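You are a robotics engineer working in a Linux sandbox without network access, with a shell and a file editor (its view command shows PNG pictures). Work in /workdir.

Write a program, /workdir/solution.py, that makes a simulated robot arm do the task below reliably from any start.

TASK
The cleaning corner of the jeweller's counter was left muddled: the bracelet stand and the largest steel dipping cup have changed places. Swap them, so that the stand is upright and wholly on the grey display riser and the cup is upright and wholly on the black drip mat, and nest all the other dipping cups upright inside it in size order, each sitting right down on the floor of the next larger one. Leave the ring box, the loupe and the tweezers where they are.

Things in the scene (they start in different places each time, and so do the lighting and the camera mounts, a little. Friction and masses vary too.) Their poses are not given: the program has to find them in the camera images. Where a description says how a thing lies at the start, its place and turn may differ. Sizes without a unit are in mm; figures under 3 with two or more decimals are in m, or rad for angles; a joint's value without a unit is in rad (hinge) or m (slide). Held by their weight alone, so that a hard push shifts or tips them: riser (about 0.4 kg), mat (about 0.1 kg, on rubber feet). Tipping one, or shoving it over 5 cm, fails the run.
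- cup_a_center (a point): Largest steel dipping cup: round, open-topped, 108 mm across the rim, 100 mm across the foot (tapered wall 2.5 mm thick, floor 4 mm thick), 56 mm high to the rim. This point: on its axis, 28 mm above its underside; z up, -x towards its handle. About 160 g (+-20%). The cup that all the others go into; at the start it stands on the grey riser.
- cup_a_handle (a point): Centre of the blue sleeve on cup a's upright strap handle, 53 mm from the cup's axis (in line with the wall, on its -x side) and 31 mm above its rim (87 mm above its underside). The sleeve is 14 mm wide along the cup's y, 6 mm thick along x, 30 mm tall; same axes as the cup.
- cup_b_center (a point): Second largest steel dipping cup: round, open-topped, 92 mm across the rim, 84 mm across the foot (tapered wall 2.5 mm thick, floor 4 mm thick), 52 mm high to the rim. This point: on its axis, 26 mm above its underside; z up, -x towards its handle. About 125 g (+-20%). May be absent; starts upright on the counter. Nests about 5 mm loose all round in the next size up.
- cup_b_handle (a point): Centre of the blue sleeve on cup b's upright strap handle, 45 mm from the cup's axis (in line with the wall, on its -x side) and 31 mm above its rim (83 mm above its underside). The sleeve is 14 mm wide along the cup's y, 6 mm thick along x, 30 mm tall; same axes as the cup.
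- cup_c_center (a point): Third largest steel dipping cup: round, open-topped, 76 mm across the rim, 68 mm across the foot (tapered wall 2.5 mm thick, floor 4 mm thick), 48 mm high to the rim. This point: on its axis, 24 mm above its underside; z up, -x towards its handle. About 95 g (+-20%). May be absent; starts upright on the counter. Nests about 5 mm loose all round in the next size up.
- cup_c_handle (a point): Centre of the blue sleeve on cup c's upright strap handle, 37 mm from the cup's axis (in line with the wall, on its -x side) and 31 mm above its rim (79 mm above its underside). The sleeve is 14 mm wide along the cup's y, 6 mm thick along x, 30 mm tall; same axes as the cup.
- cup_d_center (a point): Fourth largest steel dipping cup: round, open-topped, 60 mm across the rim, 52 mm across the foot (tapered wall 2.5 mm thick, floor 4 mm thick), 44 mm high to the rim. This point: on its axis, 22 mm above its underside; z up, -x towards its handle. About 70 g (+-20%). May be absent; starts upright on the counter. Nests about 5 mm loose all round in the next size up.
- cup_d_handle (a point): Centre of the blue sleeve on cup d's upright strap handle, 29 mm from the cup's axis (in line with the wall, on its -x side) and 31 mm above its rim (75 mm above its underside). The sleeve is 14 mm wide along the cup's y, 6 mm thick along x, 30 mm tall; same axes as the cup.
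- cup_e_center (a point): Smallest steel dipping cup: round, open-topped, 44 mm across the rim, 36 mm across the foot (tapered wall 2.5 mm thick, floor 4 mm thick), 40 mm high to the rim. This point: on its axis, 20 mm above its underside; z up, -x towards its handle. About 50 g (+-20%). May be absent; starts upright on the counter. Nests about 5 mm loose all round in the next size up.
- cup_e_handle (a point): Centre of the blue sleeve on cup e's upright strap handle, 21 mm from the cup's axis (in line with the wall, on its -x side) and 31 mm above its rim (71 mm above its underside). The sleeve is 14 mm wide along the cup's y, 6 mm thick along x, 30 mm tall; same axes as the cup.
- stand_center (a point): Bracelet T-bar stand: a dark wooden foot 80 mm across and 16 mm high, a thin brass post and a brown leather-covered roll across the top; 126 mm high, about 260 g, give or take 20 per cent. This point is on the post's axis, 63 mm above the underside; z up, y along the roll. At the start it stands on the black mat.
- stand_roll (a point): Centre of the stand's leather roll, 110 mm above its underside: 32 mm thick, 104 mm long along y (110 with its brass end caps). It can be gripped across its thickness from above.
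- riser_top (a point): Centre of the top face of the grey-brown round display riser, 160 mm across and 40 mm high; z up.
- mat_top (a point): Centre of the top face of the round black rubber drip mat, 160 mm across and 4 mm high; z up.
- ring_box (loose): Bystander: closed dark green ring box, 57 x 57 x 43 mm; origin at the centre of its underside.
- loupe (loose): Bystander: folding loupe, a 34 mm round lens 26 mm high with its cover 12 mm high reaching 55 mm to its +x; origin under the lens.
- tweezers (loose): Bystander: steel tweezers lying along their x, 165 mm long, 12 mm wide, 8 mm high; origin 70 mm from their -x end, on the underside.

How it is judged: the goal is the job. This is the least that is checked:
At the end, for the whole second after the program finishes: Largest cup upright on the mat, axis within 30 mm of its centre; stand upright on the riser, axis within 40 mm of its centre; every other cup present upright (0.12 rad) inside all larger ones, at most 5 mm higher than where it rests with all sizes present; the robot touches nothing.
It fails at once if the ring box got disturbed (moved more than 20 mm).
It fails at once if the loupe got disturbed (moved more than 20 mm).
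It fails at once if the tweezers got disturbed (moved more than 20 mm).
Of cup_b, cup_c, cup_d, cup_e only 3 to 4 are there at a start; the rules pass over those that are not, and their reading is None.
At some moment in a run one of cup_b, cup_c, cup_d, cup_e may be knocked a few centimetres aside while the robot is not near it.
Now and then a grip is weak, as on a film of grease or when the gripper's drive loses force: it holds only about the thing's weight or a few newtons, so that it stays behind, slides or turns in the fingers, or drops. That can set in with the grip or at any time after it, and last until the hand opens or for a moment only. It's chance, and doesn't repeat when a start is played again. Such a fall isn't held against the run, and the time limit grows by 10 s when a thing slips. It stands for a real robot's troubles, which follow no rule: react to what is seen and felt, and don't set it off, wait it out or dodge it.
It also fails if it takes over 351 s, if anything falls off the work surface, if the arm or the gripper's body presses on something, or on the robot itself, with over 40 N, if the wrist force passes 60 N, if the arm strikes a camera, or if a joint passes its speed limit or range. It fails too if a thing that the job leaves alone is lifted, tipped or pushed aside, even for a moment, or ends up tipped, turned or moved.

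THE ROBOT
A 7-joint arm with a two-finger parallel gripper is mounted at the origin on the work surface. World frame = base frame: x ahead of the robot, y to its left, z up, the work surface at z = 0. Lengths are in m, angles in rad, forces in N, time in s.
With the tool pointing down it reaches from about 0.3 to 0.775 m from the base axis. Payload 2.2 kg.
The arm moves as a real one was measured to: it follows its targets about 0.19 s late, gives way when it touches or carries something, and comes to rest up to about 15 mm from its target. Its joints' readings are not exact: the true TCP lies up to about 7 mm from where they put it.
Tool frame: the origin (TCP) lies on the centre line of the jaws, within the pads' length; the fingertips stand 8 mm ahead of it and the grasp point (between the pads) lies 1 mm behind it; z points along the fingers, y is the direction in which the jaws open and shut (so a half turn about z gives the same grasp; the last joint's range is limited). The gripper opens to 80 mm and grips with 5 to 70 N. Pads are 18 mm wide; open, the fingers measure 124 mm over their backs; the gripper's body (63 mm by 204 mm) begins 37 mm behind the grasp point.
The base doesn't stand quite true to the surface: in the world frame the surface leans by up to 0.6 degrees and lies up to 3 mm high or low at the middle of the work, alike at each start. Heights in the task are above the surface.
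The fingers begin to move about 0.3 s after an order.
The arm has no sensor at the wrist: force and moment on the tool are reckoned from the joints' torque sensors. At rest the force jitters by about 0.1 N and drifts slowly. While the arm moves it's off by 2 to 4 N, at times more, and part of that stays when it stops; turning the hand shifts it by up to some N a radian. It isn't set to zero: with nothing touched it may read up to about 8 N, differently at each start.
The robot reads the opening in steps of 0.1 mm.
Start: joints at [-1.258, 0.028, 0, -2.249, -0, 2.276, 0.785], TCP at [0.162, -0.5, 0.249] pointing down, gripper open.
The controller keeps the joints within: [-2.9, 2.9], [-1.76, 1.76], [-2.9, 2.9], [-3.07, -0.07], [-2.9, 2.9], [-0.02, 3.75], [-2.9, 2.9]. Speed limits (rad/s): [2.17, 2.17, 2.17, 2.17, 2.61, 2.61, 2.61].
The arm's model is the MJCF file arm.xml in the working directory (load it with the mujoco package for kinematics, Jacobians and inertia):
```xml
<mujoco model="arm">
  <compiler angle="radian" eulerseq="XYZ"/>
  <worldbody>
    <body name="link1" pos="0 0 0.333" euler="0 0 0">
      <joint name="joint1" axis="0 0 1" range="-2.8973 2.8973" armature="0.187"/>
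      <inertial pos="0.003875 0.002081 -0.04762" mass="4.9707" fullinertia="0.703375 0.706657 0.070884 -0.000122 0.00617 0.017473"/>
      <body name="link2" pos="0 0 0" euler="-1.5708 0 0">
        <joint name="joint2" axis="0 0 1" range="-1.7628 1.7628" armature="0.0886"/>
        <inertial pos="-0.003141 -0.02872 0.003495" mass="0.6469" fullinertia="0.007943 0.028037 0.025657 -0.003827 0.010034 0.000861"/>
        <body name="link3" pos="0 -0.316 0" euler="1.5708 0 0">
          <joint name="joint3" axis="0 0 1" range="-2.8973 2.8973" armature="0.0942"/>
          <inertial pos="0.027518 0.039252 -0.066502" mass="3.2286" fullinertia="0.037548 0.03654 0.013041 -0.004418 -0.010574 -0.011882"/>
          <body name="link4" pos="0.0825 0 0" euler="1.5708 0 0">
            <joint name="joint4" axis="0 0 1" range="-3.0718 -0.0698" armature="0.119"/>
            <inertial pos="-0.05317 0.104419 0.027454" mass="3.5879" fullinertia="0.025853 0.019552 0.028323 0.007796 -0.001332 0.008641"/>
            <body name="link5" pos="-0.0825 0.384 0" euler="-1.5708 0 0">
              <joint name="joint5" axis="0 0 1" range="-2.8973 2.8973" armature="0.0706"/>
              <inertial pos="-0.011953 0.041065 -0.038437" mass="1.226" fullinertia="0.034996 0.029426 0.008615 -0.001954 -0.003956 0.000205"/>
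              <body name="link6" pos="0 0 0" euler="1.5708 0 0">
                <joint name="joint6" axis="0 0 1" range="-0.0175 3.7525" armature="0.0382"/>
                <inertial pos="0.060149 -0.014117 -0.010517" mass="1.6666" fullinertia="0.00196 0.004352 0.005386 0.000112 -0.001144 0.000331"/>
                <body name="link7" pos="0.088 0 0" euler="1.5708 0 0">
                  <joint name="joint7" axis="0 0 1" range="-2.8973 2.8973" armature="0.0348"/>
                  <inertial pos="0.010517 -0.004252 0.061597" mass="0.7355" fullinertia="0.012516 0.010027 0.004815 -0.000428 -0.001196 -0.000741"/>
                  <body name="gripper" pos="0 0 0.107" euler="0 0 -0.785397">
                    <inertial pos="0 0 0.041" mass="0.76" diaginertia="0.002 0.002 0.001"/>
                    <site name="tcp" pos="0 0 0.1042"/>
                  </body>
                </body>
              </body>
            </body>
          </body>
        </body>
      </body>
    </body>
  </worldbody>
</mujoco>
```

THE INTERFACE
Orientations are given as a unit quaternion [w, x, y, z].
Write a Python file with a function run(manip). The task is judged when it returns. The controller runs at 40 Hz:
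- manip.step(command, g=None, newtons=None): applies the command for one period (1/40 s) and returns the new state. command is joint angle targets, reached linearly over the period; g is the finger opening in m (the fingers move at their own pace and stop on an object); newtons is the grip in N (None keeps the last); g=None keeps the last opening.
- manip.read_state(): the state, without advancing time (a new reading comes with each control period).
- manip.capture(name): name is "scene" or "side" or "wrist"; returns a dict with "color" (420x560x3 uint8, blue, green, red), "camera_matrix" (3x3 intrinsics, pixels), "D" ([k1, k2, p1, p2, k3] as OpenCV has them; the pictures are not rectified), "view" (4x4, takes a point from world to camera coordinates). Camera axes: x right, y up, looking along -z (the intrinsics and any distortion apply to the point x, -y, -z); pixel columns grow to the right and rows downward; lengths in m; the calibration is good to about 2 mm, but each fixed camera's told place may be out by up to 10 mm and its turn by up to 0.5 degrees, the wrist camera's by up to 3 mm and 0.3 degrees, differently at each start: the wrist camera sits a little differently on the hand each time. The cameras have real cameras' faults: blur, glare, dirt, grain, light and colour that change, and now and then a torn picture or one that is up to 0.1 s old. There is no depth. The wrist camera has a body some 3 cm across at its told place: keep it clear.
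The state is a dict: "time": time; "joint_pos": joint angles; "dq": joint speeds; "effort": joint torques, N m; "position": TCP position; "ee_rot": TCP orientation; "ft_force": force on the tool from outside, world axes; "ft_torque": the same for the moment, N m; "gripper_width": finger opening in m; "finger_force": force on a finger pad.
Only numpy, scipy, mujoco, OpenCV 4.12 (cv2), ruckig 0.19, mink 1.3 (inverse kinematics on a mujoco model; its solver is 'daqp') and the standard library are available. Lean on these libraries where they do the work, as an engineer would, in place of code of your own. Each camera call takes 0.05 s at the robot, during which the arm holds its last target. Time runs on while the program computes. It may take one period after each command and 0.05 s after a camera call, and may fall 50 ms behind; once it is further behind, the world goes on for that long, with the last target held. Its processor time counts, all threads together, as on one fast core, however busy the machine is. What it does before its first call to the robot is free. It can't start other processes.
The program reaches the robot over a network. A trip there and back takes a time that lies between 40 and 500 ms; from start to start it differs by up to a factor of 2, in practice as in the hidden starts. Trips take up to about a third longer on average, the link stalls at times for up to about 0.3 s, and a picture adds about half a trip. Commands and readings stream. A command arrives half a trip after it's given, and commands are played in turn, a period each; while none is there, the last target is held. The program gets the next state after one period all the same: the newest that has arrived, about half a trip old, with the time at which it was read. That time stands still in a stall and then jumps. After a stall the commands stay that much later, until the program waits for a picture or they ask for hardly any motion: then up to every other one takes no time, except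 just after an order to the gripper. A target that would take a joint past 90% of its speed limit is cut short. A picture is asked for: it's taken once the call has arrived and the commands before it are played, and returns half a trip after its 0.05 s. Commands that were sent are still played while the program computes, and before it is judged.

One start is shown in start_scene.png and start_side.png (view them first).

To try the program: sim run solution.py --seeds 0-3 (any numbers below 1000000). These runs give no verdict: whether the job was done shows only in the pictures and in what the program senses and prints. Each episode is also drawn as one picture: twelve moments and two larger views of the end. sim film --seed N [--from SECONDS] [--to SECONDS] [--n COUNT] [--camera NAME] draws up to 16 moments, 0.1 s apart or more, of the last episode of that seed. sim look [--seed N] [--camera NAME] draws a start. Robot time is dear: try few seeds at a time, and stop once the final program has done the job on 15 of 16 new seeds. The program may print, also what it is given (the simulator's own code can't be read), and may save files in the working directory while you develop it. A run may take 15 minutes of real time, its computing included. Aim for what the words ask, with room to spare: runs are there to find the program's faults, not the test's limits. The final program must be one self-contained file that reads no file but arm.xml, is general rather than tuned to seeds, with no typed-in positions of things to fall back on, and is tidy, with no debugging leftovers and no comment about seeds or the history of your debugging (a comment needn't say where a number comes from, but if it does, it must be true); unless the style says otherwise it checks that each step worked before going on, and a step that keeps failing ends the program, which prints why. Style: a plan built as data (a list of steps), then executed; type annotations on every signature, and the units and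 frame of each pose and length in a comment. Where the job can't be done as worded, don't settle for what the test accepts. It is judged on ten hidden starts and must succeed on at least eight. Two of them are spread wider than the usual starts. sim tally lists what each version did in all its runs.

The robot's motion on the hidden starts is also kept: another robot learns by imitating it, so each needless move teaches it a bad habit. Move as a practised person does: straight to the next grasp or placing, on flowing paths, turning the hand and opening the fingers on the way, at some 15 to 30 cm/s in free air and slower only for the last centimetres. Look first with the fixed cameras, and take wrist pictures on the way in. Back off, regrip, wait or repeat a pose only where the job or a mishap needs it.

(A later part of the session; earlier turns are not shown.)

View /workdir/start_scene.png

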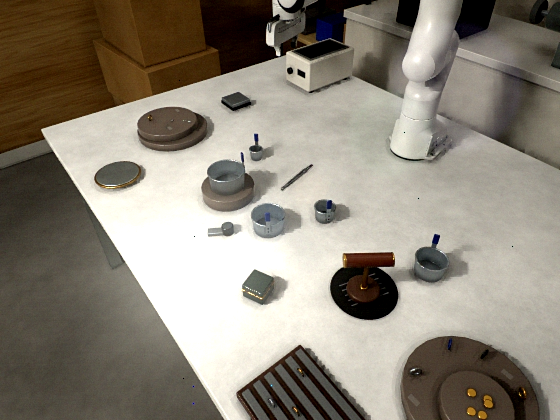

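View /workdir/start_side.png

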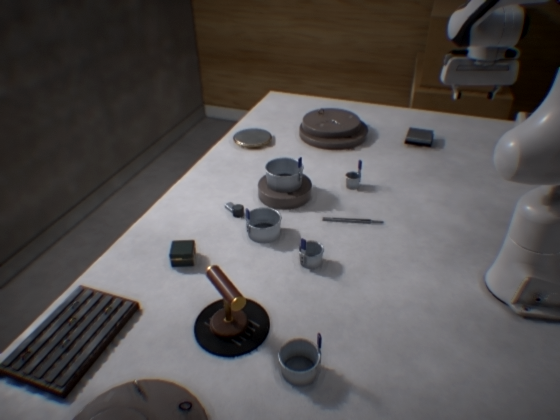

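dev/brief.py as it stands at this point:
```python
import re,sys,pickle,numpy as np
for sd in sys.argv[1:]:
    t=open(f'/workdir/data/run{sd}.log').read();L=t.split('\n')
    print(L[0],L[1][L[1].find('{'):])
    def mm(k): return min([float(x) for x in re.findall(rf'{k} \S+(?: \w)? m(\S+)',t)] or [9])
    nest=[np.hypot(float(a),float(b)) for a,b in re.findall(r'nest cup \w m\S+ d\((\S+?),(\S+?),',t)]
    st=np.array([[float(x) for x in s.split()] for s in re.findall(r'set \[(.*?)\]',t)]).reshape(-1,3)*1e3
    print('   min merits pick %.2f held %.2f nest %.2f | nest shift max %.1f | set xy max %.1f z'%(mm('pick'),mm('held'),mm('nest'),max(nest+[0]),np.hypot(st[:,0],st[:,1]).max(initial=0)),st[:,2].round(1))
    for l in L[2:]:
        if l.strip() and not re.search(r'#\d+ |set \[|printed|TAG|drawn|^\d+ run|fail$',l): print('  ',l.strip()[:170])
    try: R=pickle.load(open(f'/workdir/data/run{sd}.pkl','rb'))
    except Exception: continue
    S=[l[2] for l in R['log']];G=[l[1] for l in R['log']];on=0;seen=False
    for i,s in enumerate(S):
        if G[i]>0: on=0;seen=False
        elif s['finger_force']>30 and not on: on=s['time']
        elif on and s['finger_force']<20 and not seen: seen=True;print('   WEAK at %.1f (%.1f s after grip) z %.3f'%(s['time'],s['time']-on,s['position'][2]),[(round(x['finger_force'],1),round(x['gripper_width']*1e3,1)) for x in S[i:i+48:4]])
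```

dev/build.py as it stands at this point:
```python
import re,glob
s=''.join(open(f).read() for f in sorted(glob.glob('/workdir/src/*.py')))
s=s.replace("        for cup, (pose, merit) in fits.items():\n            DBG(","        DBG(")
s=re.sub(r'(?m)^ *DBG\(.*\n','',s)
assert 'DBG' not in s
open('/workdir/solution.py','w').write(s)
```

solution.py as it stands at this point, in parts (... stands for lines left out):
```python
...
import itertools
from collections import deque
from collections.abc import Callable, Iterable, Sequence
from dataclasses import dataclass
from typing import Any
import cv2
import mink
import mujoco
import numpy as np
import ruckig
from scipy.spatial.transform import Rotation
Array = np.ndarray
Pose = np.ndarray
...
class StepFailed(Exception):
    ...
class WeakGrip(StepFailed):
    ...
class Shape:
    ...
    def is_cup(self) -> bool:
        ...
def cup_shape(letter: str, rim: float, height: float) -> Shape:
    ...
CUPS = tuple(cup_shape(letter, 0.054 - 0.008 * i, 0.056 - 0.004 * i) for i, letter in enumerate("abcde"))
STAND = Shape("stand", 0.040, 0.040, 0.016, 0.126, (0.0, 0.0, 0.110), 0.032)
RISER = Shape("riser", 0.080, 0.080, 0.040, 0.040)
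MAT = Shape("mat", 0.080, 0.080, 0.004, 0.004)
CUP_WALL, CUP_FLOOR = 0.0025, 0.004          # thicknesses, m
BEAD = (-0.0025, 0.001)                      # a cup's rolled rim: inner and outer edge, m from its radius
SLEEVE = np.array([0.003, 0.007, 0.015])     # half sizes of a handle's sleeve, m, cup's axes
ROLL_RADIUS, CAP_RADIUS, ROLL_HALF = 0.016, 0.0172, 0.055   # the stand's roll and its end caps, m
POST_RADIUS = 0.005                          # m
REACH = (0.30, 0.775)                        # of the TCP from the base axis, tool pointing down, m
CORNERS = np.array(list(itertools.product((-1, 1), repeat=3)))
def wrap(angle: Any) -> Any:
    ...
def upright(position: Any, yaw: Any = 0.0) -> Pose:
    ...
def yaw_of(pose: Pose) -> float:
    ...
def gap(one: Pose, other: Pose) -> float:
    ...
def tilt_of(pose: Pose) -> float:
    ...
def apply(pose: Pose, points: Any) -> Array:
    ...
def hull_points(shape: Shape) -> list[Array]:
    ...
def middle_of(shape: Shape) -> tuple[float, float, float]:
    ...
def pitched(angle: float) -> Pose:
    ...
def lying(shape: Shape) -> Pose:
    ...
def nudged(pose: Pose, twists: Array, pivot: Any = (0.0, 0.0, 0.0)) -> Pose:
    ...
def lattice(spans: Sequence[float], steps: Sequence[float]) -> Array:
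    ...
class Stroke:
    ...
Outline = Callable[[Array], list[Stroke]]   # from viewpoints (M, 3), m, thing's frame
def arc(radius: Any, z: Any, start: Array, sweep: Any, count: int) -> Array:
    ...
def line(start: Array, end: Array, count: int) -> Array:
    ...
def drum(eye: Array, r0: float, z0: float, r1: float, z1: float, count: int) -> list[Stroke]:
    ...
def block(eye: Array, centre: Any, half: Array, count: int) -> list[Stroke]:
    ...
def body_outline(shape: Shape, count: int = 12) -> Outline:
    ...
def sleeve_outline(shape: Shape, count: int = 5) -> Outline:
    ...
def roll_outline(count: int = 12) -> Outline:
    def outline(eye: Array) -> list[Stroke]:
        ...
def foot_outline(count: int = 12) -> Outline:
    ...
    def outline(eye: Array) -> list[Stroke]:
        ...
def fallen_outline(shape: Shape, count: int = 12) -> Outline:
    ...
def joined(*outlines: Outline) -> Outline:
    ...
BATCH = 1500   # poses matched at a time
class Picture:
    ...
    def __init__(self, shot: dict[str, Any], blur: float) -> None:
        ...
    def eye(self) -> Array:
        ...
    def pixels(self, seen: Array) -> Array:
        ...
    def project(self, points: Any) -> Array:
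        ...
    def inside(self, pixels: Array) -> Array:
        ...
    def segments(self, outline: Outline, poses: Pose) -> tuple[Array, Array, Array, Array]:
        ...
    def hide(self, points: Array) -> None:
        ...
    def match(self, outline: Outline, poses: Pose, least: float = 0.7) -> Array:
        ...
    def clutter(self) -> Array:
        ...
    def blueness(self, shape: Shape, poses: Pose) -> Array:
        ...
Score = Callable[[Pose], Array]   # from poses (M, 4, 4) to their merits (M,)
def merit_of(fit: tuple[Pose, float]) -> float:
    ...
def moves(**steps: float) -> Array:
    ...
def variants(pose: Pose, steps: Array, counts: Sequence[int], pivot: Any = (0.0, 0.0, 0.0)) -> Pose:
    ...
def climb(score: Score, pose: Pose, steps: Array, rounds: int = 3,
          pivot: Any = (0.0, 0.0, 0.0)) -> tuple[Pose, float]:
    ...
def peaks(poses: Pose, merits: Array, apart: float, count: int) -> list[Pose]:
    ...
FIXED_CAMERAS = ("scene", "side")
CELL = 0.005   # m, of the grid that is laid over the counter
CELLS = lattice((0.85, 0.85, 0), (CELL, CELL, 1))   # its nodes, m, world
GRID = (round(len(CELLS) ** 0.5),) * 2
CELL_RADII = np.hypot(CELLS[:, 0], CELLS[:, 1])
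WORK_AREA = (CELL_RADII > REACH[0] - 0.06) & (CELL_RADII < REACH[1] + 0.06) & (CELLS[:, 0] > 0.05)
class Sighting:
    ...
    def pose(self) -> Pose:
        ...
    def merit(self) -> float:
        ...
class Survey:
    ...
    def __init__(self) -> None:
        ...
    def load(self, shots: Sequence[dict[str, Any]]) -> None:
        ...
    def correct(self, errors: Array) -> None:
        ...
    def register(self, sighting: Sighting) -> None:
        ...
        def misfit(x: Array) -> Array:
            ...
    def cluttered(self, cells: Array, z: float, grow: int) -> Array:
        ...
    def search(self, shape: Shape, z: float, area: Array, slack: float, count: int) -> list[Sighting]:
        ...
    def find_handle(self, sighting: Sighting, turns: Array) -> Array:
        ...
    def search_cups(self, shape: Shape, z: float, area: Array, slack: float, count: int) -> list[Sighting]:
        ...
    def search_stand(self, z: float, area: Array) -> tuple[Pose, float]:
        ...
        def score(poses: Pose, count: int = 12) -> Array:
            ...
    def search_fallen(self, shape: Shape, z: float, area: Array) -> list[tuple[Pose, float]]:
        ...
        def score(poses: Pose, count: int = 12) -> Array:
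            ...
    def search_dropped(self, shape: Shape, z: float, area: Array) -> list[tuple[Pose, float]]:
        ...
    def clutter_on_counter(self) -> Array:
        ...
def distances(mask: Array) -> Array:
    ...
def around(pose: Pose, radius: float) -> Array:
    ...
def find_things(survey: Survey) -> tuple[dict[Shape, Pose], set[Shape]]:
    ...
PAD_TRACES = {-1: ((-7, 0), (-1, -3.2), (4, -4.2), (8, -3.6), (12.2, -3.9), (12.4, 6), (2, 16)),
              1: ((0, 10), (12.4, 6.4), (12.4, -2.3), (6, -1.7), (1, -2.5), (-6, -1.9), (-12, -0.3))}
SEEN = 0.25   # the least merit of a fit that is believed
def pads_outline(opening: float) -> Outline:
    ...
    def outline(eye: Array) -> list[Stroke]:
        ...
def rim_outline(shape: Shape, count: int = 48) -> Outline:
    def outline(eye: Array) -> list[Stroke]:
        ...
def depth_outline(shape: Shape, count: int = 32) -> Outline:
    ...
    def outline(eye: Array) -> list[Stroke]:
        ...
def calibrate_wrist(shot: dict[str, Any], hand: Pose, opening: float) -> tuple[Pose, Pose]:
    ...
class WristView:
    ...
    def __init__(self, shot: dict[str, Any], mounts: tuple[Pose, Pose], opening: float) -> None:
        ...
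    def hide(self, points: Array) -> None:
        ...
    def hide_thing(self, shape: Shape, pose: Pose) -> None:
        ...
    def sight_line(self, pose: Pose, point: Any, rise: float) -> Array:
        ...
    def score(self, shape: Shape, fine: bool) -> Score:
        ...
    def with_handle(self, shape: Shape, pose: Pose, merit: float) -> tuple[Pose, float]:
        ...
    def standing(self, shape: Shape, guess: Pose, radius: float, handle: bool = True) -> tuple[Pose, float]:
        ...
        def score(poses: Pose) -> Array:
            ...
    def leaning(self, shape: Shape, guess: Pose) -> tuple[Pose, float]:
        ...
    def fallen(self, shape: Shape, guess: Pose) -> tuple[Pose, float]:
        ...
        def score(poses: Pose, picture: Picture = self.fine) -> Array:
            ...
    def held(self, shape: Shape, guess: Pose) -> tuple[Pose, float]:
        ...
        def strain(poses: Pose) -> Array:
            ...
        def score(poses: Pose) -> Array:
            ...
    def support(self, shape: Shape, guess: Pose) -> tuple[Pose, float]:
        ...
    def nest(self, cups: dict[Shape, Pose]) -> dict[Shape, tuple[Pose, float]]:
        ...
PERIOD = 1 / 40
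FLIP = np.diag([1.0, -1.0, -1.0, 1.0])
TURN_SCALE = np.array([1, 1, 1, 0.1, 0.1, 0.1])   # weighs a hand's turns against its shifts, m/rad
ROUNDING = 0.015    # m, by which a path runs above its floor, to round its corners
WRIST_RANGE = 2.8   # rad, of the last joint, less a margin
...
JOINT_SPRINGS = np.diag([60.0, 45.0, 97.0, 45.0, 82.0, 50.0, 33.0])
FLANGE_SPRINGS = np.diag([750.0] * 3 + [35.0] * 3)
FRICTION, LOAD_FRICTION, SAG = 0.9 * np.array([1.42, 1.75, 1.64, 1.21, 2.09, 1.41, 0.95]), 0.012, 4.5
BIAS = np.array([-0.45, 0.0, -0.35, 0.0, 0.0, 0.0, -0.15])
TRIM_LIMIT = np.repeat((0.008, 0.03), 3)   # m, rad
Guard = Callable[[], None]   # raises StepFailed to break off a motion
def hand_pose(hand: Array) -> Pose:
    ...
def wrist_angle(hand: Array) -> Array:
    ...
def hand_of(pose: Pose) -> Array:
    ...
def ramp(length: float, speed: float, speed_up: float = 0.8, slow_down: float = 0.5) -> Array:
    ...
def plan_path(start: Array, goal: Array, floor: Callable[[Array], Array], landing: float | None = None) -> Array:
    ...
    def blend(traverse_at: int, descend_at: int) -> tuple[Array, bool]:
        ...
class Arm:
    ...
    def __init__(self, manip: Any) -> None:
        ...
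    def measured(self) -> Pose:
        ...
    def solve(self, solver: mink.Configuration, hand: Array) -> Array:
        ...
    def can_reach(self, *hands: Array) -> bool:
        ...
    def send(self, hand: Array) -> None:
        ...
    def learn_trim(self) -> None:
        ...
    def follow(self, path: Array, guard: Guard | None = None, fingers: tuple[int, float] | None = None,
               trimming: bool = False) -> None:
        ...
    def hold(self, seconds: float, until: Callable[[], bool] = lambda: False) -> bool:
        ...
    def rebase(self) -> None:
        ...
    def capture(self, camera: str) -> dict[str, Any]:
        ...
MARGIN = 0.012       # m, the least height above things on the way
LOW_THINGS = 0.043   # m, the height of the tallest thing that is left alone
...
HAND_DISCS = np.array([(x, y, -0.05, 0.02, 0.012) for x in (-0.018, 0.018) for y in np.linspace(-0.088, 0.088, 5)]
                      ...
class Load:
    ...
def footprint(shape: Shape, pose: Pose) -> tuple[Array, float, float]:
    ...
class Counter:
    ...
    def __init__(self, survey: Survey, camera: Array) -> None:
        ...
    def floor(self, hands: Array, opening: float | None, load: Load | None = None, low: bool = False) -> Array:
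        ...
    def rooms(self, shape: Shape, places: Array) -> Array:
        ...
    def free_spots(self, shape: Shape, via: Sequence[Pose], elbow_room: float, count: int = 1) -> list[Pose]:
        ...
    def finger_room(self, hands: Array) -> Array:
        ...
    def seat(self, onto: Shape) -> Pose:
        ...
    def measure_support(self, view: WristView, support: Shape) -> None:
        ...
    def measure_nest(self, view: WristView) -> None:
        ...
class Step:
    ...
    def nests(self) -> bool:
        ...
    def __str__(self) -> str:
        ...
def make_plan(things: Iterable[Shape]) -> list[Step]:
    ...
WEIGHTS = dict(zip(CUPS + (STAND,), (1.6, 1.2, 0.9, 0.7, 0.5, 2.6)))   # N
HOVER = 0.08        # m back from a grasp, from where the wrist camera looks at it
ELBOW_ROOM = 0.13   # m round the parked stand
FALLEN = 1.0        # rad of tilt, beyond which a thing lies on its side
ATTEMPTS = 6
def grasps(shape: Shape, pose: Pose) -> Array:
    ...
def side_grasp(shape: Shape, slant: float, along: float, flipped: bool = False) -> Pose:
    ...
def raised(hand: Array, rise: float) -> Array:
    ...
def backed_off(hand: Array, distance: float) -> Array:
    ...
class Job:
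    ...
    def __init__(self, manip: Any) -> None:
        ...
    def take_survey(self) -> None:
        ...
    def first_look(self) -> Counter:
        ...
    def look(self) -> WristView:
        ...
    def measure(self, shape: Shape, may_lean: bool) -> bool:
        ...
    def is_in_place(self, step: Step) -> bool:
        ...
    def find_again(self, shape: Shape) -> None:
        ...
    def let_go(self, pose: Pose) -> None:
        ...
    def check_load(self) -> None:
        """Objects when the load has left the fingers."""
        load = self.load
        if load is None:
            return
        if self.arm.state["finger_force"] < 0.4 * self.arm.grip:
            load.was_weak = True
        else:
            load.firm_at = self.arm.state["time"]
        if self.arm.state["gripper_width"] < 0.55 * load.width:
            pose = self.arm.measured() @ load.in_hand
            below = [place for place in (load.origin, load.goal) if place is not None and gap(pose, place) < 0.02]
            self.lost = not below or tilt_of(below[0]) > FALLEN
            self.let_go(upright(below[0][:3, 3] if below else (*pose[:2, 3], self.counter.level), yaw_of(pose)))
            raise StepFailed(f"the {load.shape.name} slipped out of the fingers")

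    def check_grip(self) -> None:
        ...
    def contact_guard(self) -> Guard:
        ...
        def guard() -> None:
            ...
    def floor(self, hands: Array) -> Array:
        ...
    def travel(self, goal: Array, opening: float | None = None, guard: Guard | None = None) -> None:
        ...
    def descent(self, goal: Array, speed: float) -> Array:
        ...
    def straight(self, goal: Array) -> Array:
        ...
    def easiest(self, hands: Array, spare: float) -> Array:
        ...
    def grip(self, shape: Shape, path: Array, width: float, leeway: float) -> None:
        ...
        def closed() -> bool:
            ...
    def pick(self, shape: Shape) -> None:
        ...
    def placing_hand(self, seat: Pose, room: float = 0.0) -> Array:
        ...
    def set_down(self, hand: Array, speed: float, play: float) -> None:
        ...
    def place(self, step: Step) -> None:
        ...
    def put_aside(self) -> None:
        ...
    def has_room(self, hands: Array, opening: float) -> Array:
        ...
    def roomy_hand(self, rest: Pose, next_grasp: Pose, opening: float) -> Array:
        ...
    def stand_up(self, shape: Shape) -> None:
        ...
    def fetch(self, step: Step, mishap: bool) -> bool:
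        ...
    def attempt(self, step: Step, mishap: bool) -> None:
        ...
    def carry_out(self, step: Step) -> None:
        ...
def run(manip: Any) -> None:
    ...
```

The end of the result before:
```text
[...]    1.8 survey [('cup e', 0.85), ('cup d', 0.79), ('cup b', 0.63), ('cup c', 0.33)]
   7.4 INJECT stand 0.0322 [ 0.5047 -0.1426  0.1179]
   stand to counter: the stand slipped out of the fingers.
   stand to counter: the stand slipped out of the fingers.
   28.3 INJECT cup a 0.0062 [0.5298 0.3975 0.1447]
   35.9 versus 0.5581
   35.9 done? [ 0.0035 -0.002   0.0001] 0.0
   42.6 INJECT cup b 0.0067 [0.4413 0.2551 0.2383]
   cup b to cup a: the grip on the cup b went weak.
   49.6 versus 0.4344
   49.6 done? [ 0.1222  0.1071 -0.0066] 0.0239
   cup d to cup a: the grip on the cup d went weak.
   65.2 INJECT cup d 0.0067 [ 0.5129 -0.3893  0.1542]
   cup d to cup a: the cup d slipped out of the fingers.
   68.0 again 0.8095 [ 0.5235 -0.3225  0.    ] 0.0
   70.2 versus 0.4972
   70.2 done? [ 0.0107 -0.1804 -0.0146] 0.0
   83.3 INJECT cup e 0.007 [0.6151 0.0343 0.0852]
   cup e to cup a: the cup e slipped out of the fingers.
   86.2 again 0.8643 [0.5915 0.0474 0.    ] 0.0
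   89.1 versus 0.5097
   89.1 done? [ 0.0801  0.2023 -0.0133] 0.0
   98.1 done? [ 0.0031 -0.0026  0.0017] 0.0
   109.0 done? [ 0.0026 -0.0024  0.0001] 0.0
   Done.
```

```bash
cd /workdir; head -24 data/run23.log; python3 dev/brief.py 23 | grep WEAK
```

```text
seed 23: ran (111.27 s, 5.32 s of it while the program computed)
  peaks (forces smoothed over 0.04 s; joint_speed as a share of its limit): {'wrist_N': 8.01, 'joint_speed': 0.43}
  printed:
    1.8 survey [('cup e', 0.85), ('cup d', 0.79), ('cup b', 0.63), ('cup c', 0.33)]
    5.0 #3 support mat m0.73 d(8.0,-8.7,-5.4) r(0.000,0.000,0.000) z5.3
    5.1 #3 pick stand m0.53 d(4.7,-8.3,1.9) r(0.000,-0.000,0.018) z7.4
    7.4 INJECT stand 0.0322 [ 0.5047 -0.1426  0.1179]
    stand to counter: the stand slipped out of the fingers.
    8.7 fail
    10.3 #4 pick stand m0.56 d(-0.1,-0.5,0.5) r(-0.000,0.000,0.018) z6.9
    stand to counter: the stand slipped out of the fingers.
    13.7 fail
    15.9 #5 pick stand m0.56 d(0.3,-0.0,0.0) r(0.000,-0.000,-0.008) z6.9
    20.8 #6 held stand m0.58 d(-1.4,-1.9,-2.8) r(0.013,-0.004,-0.000) z75.9
    22.4 set [ 0.0002 -0.0008  0.0022] 0.0023
    25.8 #7 support riser m0.48 d(9.0,-4.6,-1.8) r(0.000,0.000,0.000) z7.2
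    25.8 #7 pick cup a m0.49 d(7.8,-2.1,-3.0) r(0.000,-0.000,-0.023) z49.3
    28.3 INJECT cup a 0.0062 [0.5298 0.3975 0.1447]
    31.6 #8 held cup a m0.43 d(-2.3,-0.2,0.7) r(-0.004,-0.008,-0.000) z73.1
    33.2 set [-0.0001  0.0005 -0.001 ] 0.0021
    35.9 #9 lean cup a m0.56 d(3.8,-1.9,-0.2) r(0.024,-0.002,0.012) z9.0
    35.9 versus 0.5581
    35.9 #9 pick cup a m0.56 d(4.1,-1.2,-0.6) r(0.000,-0.000,-0.038) z9.4
    35.9 done? [ 0.0035 -0.002   0.0001] 0.0
   WEAK at 8.0 (0.3 s after grip) z 0.124 [(1.0, 32.0), (0.0, 32.3), (0.0, 32.3), (0.0, 31.5), (0.0, 23.0), (0.0, 13.2), (0.0, 2.9), (0.0, 0.4), (0.0, 0.4), (0.0, 0.4), (0.0, 0.4), (0.0, 0.4)]
   WEAK at 12.8 (0.2 s after grip) z 0.115 [(19.4, 31.5), (18.7, 31.5), (18.7, 31.5), (18.1, 31.5), (18.1, 31.5), (18.1, 31.5), (18.1, 31.5), (18.1, 31.5), (0.0, 20.0), (0.0, 4.9), (0.0, 0.6), (0.0, 0.4)]
   WEAK at 28.9 (0.3 s after grip) z 0.174 [(11.6, 5.9), (3.6, 6.3), (3.8, 6.3), (40.0, 5.8), (39.9, 5.8), (39.9, 5.8), (39.9, 5.8), (39.9, 5.8), (39.9, 5.8), (39.9, 5.8), (39.9, 5.8), (39.9, 5.8)]
   WEAK at 43.2 (0.2 s after grip) z 0.241 [(2.7, 6.0), (3.3, 6.8), (2.4, 6.8), (2.5, 6.8), (39.8, 5.8), (39.8, 5.8), (39.8, 5.8), (39.8, 5.8), (39.8, 5.8), (39.8, 5.8), (39.8, 5.8), (39.8, 5.8)]
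   WEAK at 62.0 (0.2 s after grip) z 0.074 [(16.9, 5.9), (2.4, 6.0), (2.1, 6.0), (2.1, 6.0), (2.1, 6.0), (2.1, 6.0), (2.1, 6.0), (2.1, 6.0), (2.1, 6.0), (2.1, 6.0), (2.1, 6.0), (2.1, 6.0)]
   WEAK at 65.8 (0.2 s after grip) z 0.186 [(0.0, 6.2), (0.0, 6.6), (0.0, 6.6), (0.0, 6.8), (0.0, 2.7), (0.0, 0.4), (0.0, 0.4), (0.0, 0.4), (0.0, 0.4), (0.0, 0.4), (0.0, 0.4), (0.0, 0.4)]
   WEAK at 83.9 (0.2 s after grip) z 0.103 [(0.0, 6.2), (0.0, 6.9), (0.0, 6.9), (0.0, 6.8), (0.0, 1.7), (0.0, 0.4), (0.0, 0.4), (0.0, 0.4), (0.0, 0.4), (0.0, 0.4), (0.0, 0.4), (0.0, 0.4)]
```

```bash
cd /workdir; python3 - <<'P'
import pickle,numpy as np
for sd in (0,2,3,4,5,6,7,8,9,10,18,19,20,23):
    R=pickle.load(open(f'data/run{sd}.pkl','rb'));S=[l[2] for l in R['log']];G=[l[1] for l in R['log']];out=[];cur=None
    for s,g in zip(S,G):
        if g>0:
            if cur: out.append(round(min(cur[1:] or [99]),1))
            cur=None
        elif cur is not None: cur.append(s['finger_force'])
        elif s['finger_force']>1.5: cur=[s['finger_force']]
    print(sd,out)
R=pickle.load(open(f'data/run23.pkl','rb'))
for l in R['log']:
    s=l[2]
    if 12.5<s['time']<13.8: print(round(s['time'],2),s['position'][2].round(4),round(l[3][2],4),round(s['finger_force'],1),s['gripper_width'],s['ft_force'][2].round(1))
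P
```

```text
0 [39.9, 39.9, 39.9, 40.0, 39.8, 40.0]
2 [39.9, 5.7, 40.0, 2.5, 40.0, 38.7, 40.0, 39.9]
3 [40.0, 39.9, 39.9, 18.9, 39.6, 40.0, 40.0]
4 [40.0, 40.0, 40.0, 39.9, 39.9, 40.0]
5 [40.0, 39.9, 39.9, 40.0, 39.8, 40.0]
6 [40.0, 40.0, 39.9, 40.0, 39.9, 40.0, 40.0]
7 [40.0, 40.0, 39.9, 40.0, 40.0, 40.0]
8 [40.0, 39.9, 39.9, 40.0, 40.0, 40.0]
9 [40.0, 39.9, 24.7, 40.0, 39.9, 40.0]
10 [40.0, 39.9, 39.9, 39.8, 40.0, 38.9]
18 [40.0, 39.8, 40.0, 39.9, 39.9, 13.7, 4.2, 40.0, 40.0]
19 [40.0, 39.4, 12.5, 39.3, 39.9, 40.0, 39.9, 40.0]
20 [40.0, 40.0, 40.0, 40.0, 40.0, 39.8, 40.0]
23 [40.0, 0.0, 0.0, 40.0, 39.9, 3.5, 40.0, 1.6, 37.2, 2.1, 40.0, 0.0, 39.9, 40.0, 0.0, 40.0, 40.0]
12.52 0.1153 0.1169 0.7 0.032256 2.4
12.56 0.1153 0.1169 40.0 0.031248 3.2
12.58 0.1153 0.1169 40.0 0.031248 2.9
12.6 0.1153 0.1169 40.0 0.031248 3.0
12.62 0.1153 0.1171 40.0 0.031248 2.9
12.65 0.1153 0.1174 40.0 0.031248 2.9
12.68 0.1153 0.1178 40.0 0.031248 3.0
12.7 0.1153 0.1185 40.0 0.031248 2.9
12.72 0.1153 0.1195 31.5 0.031392 1.6
12.74 0.1153 0.1209 21.9 0.031536 1.3
12.77 0.1153 0.1226 19.4 0.031536 1.0
12.78 0.1153 0.1247 18.7 0.031536 1.1
12.78 0.1153 0.1271 18.7 0.031536 1.1
12.78 0.1153 0.13 18.7 0.031536 1.1
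12.78 0.1153 0.1331 18.7 0.031536 1.1
12.78 0.1153 0.1365 18.7 0.031536 1.1
12.78 0.1153 0.14 18.7 0.031536 1.1
12.78 0.1153 0.1437 18.7 0.031536 1.1
12.78 0.1153 0.1475 18.7 0.031536 1.1
12.99 0.1153 0.1514 18.1 0.031536 0.7
13.03 0.1153 0.1553 18.1 0.031536 -0.2
13.06 0.1153 0.1591 18.1 0.031536 -0.2
13.07 0.1153 0.1629 18.1 0.031536 -0.2
13.07 0.1153 0.1665 18.1 0.031536 -0.2
13.09 0.1153 0.1699 18.1 0.031536 -0.4
13.12 0.1153 0.1732 18.1 0.031536 -0.3
13.18 0.1153 0.1761 18.1 0.031536 -0.2
13.19 0.1153 0.1787 18.1 0.031536 -0.3
13.22 0.1154 0.1811 18.1 0.031536 -0.7
13.25 0.1155 0.1831 18.1 0.031536 -1.5
13.28 0.1157 0.1848 18.1 0.031536 -1.9
13.3 0.1161 0.1862 18.1 0.031536 -2.3
13.32 0.1166 0.1873 18.1 0.031536 -2.6
13.33 0.1168 0.1881 18.1 0.031536 -2.5
13.36 0.1177 0.1886 18.1 0.031536 -2.7
13.38 0.1188 0.1889 18.1 0.031536 -3.3
13.39 0.1193 0.1891 18.1 0.031536 -3.8
13.42 0.1208 0.1892 18.1 0.031536 -4.0
13.47 0.1258 0.1892 18.1 0.031536 -5.3
13.48 0.1267 0.1892 18.1 0.031392 -4.4
13.49 0.1276 0.1892 18.1 0.031248 -2.6
13.52 0.1308 0.1892 18.3 0.03024 1.9
13.57 0.1416 0.1892 0.0 0.020016 -2.9
13.59 0.145 0.1892 0.0 0.016704 -3.2
13.62 0.15 0.1892 0.0 0.011664 -2.9
13.64 0.1549 0.1892 0.0 0.007056 -2.1
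13.66 0.1581 0.1892 0.0 0.004896 -0.4
13.68 0.1626 0.1892 0.0 0.00288 -1.9
13.7 0.1655 0.1892 0.0 0.002016 -3.4
13.72 0.1696 0.1892 0.0 0.001152 -3.1
13.77 0.1759 0.1892 0.0 0.000576 -1.6
13.79 0.1792 0.1892 0.0 0.000432 -0.7
```

```bash
cd /workdir; sed -i 's/< 0.4 \* self.arm.grip/< 0.7 * self.arm.grip/' src/f_job.py; python3 dev/build.py; sim run solution.py --seeds 100-103; sim film --help
```

```text
seed 100: ran (86.53 s, 2.35 s of it while the program computed)
  peaks (forces smoothed over 0.04 s; joint_speed as a share of its limit): {'wrist_N': 12.36, 'joint_speed': 0.57}
  printed:
    stand to riser: the grip on the stand went weak.
    Done.
seed 101: ran (73.09 s, 2.08 s of it while the program computed)
  peaks (forces smoothed over 0.04 s; joint_speed as a share of its limit): {'wrist_N': 7.0, 'joint_speed': 0.54}
  printed:
    Done.
seed 102: ran (83.5 s, 3.17 s of it while the program computed)
  peaks (forces smoothed over 0.04 s; joint_speed as a share of its limit): {'wrist_N': 10.07, 'joint_speed': 0.69}
  printed:
    cup d to cup a: the grip on the cup d went weak.
    Done.
seed 103: ran (69.33 s, 2.09 s of it while the program computed)
  peaks (forces smoothed over 0.04 s; joint_speed as a share of its limit): {'wrist_N': 4.86, 'joint_speed': 0.46}
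  printed:
    Done.
seed 100 drawn, picture: /workdir/pics/film_58_100.png
seed 101 drawn, picture: /workdir/pics/film_58_101.png
seed 102 drawn, picture: /workdir/pics/film_58_102.png
seed 103 drawn, picture: /workdir/pics/film_58_103.png
4 run
usage: sim film [-h] [--seed SEED] [--from START] [--to STOP] [--n N]
                [--camera CAMERA]

options:
  -h, --help       show this help message and exit
  --seed SEED
  --from START
  --to STOP
  --n N
  --camera CAMERA
```

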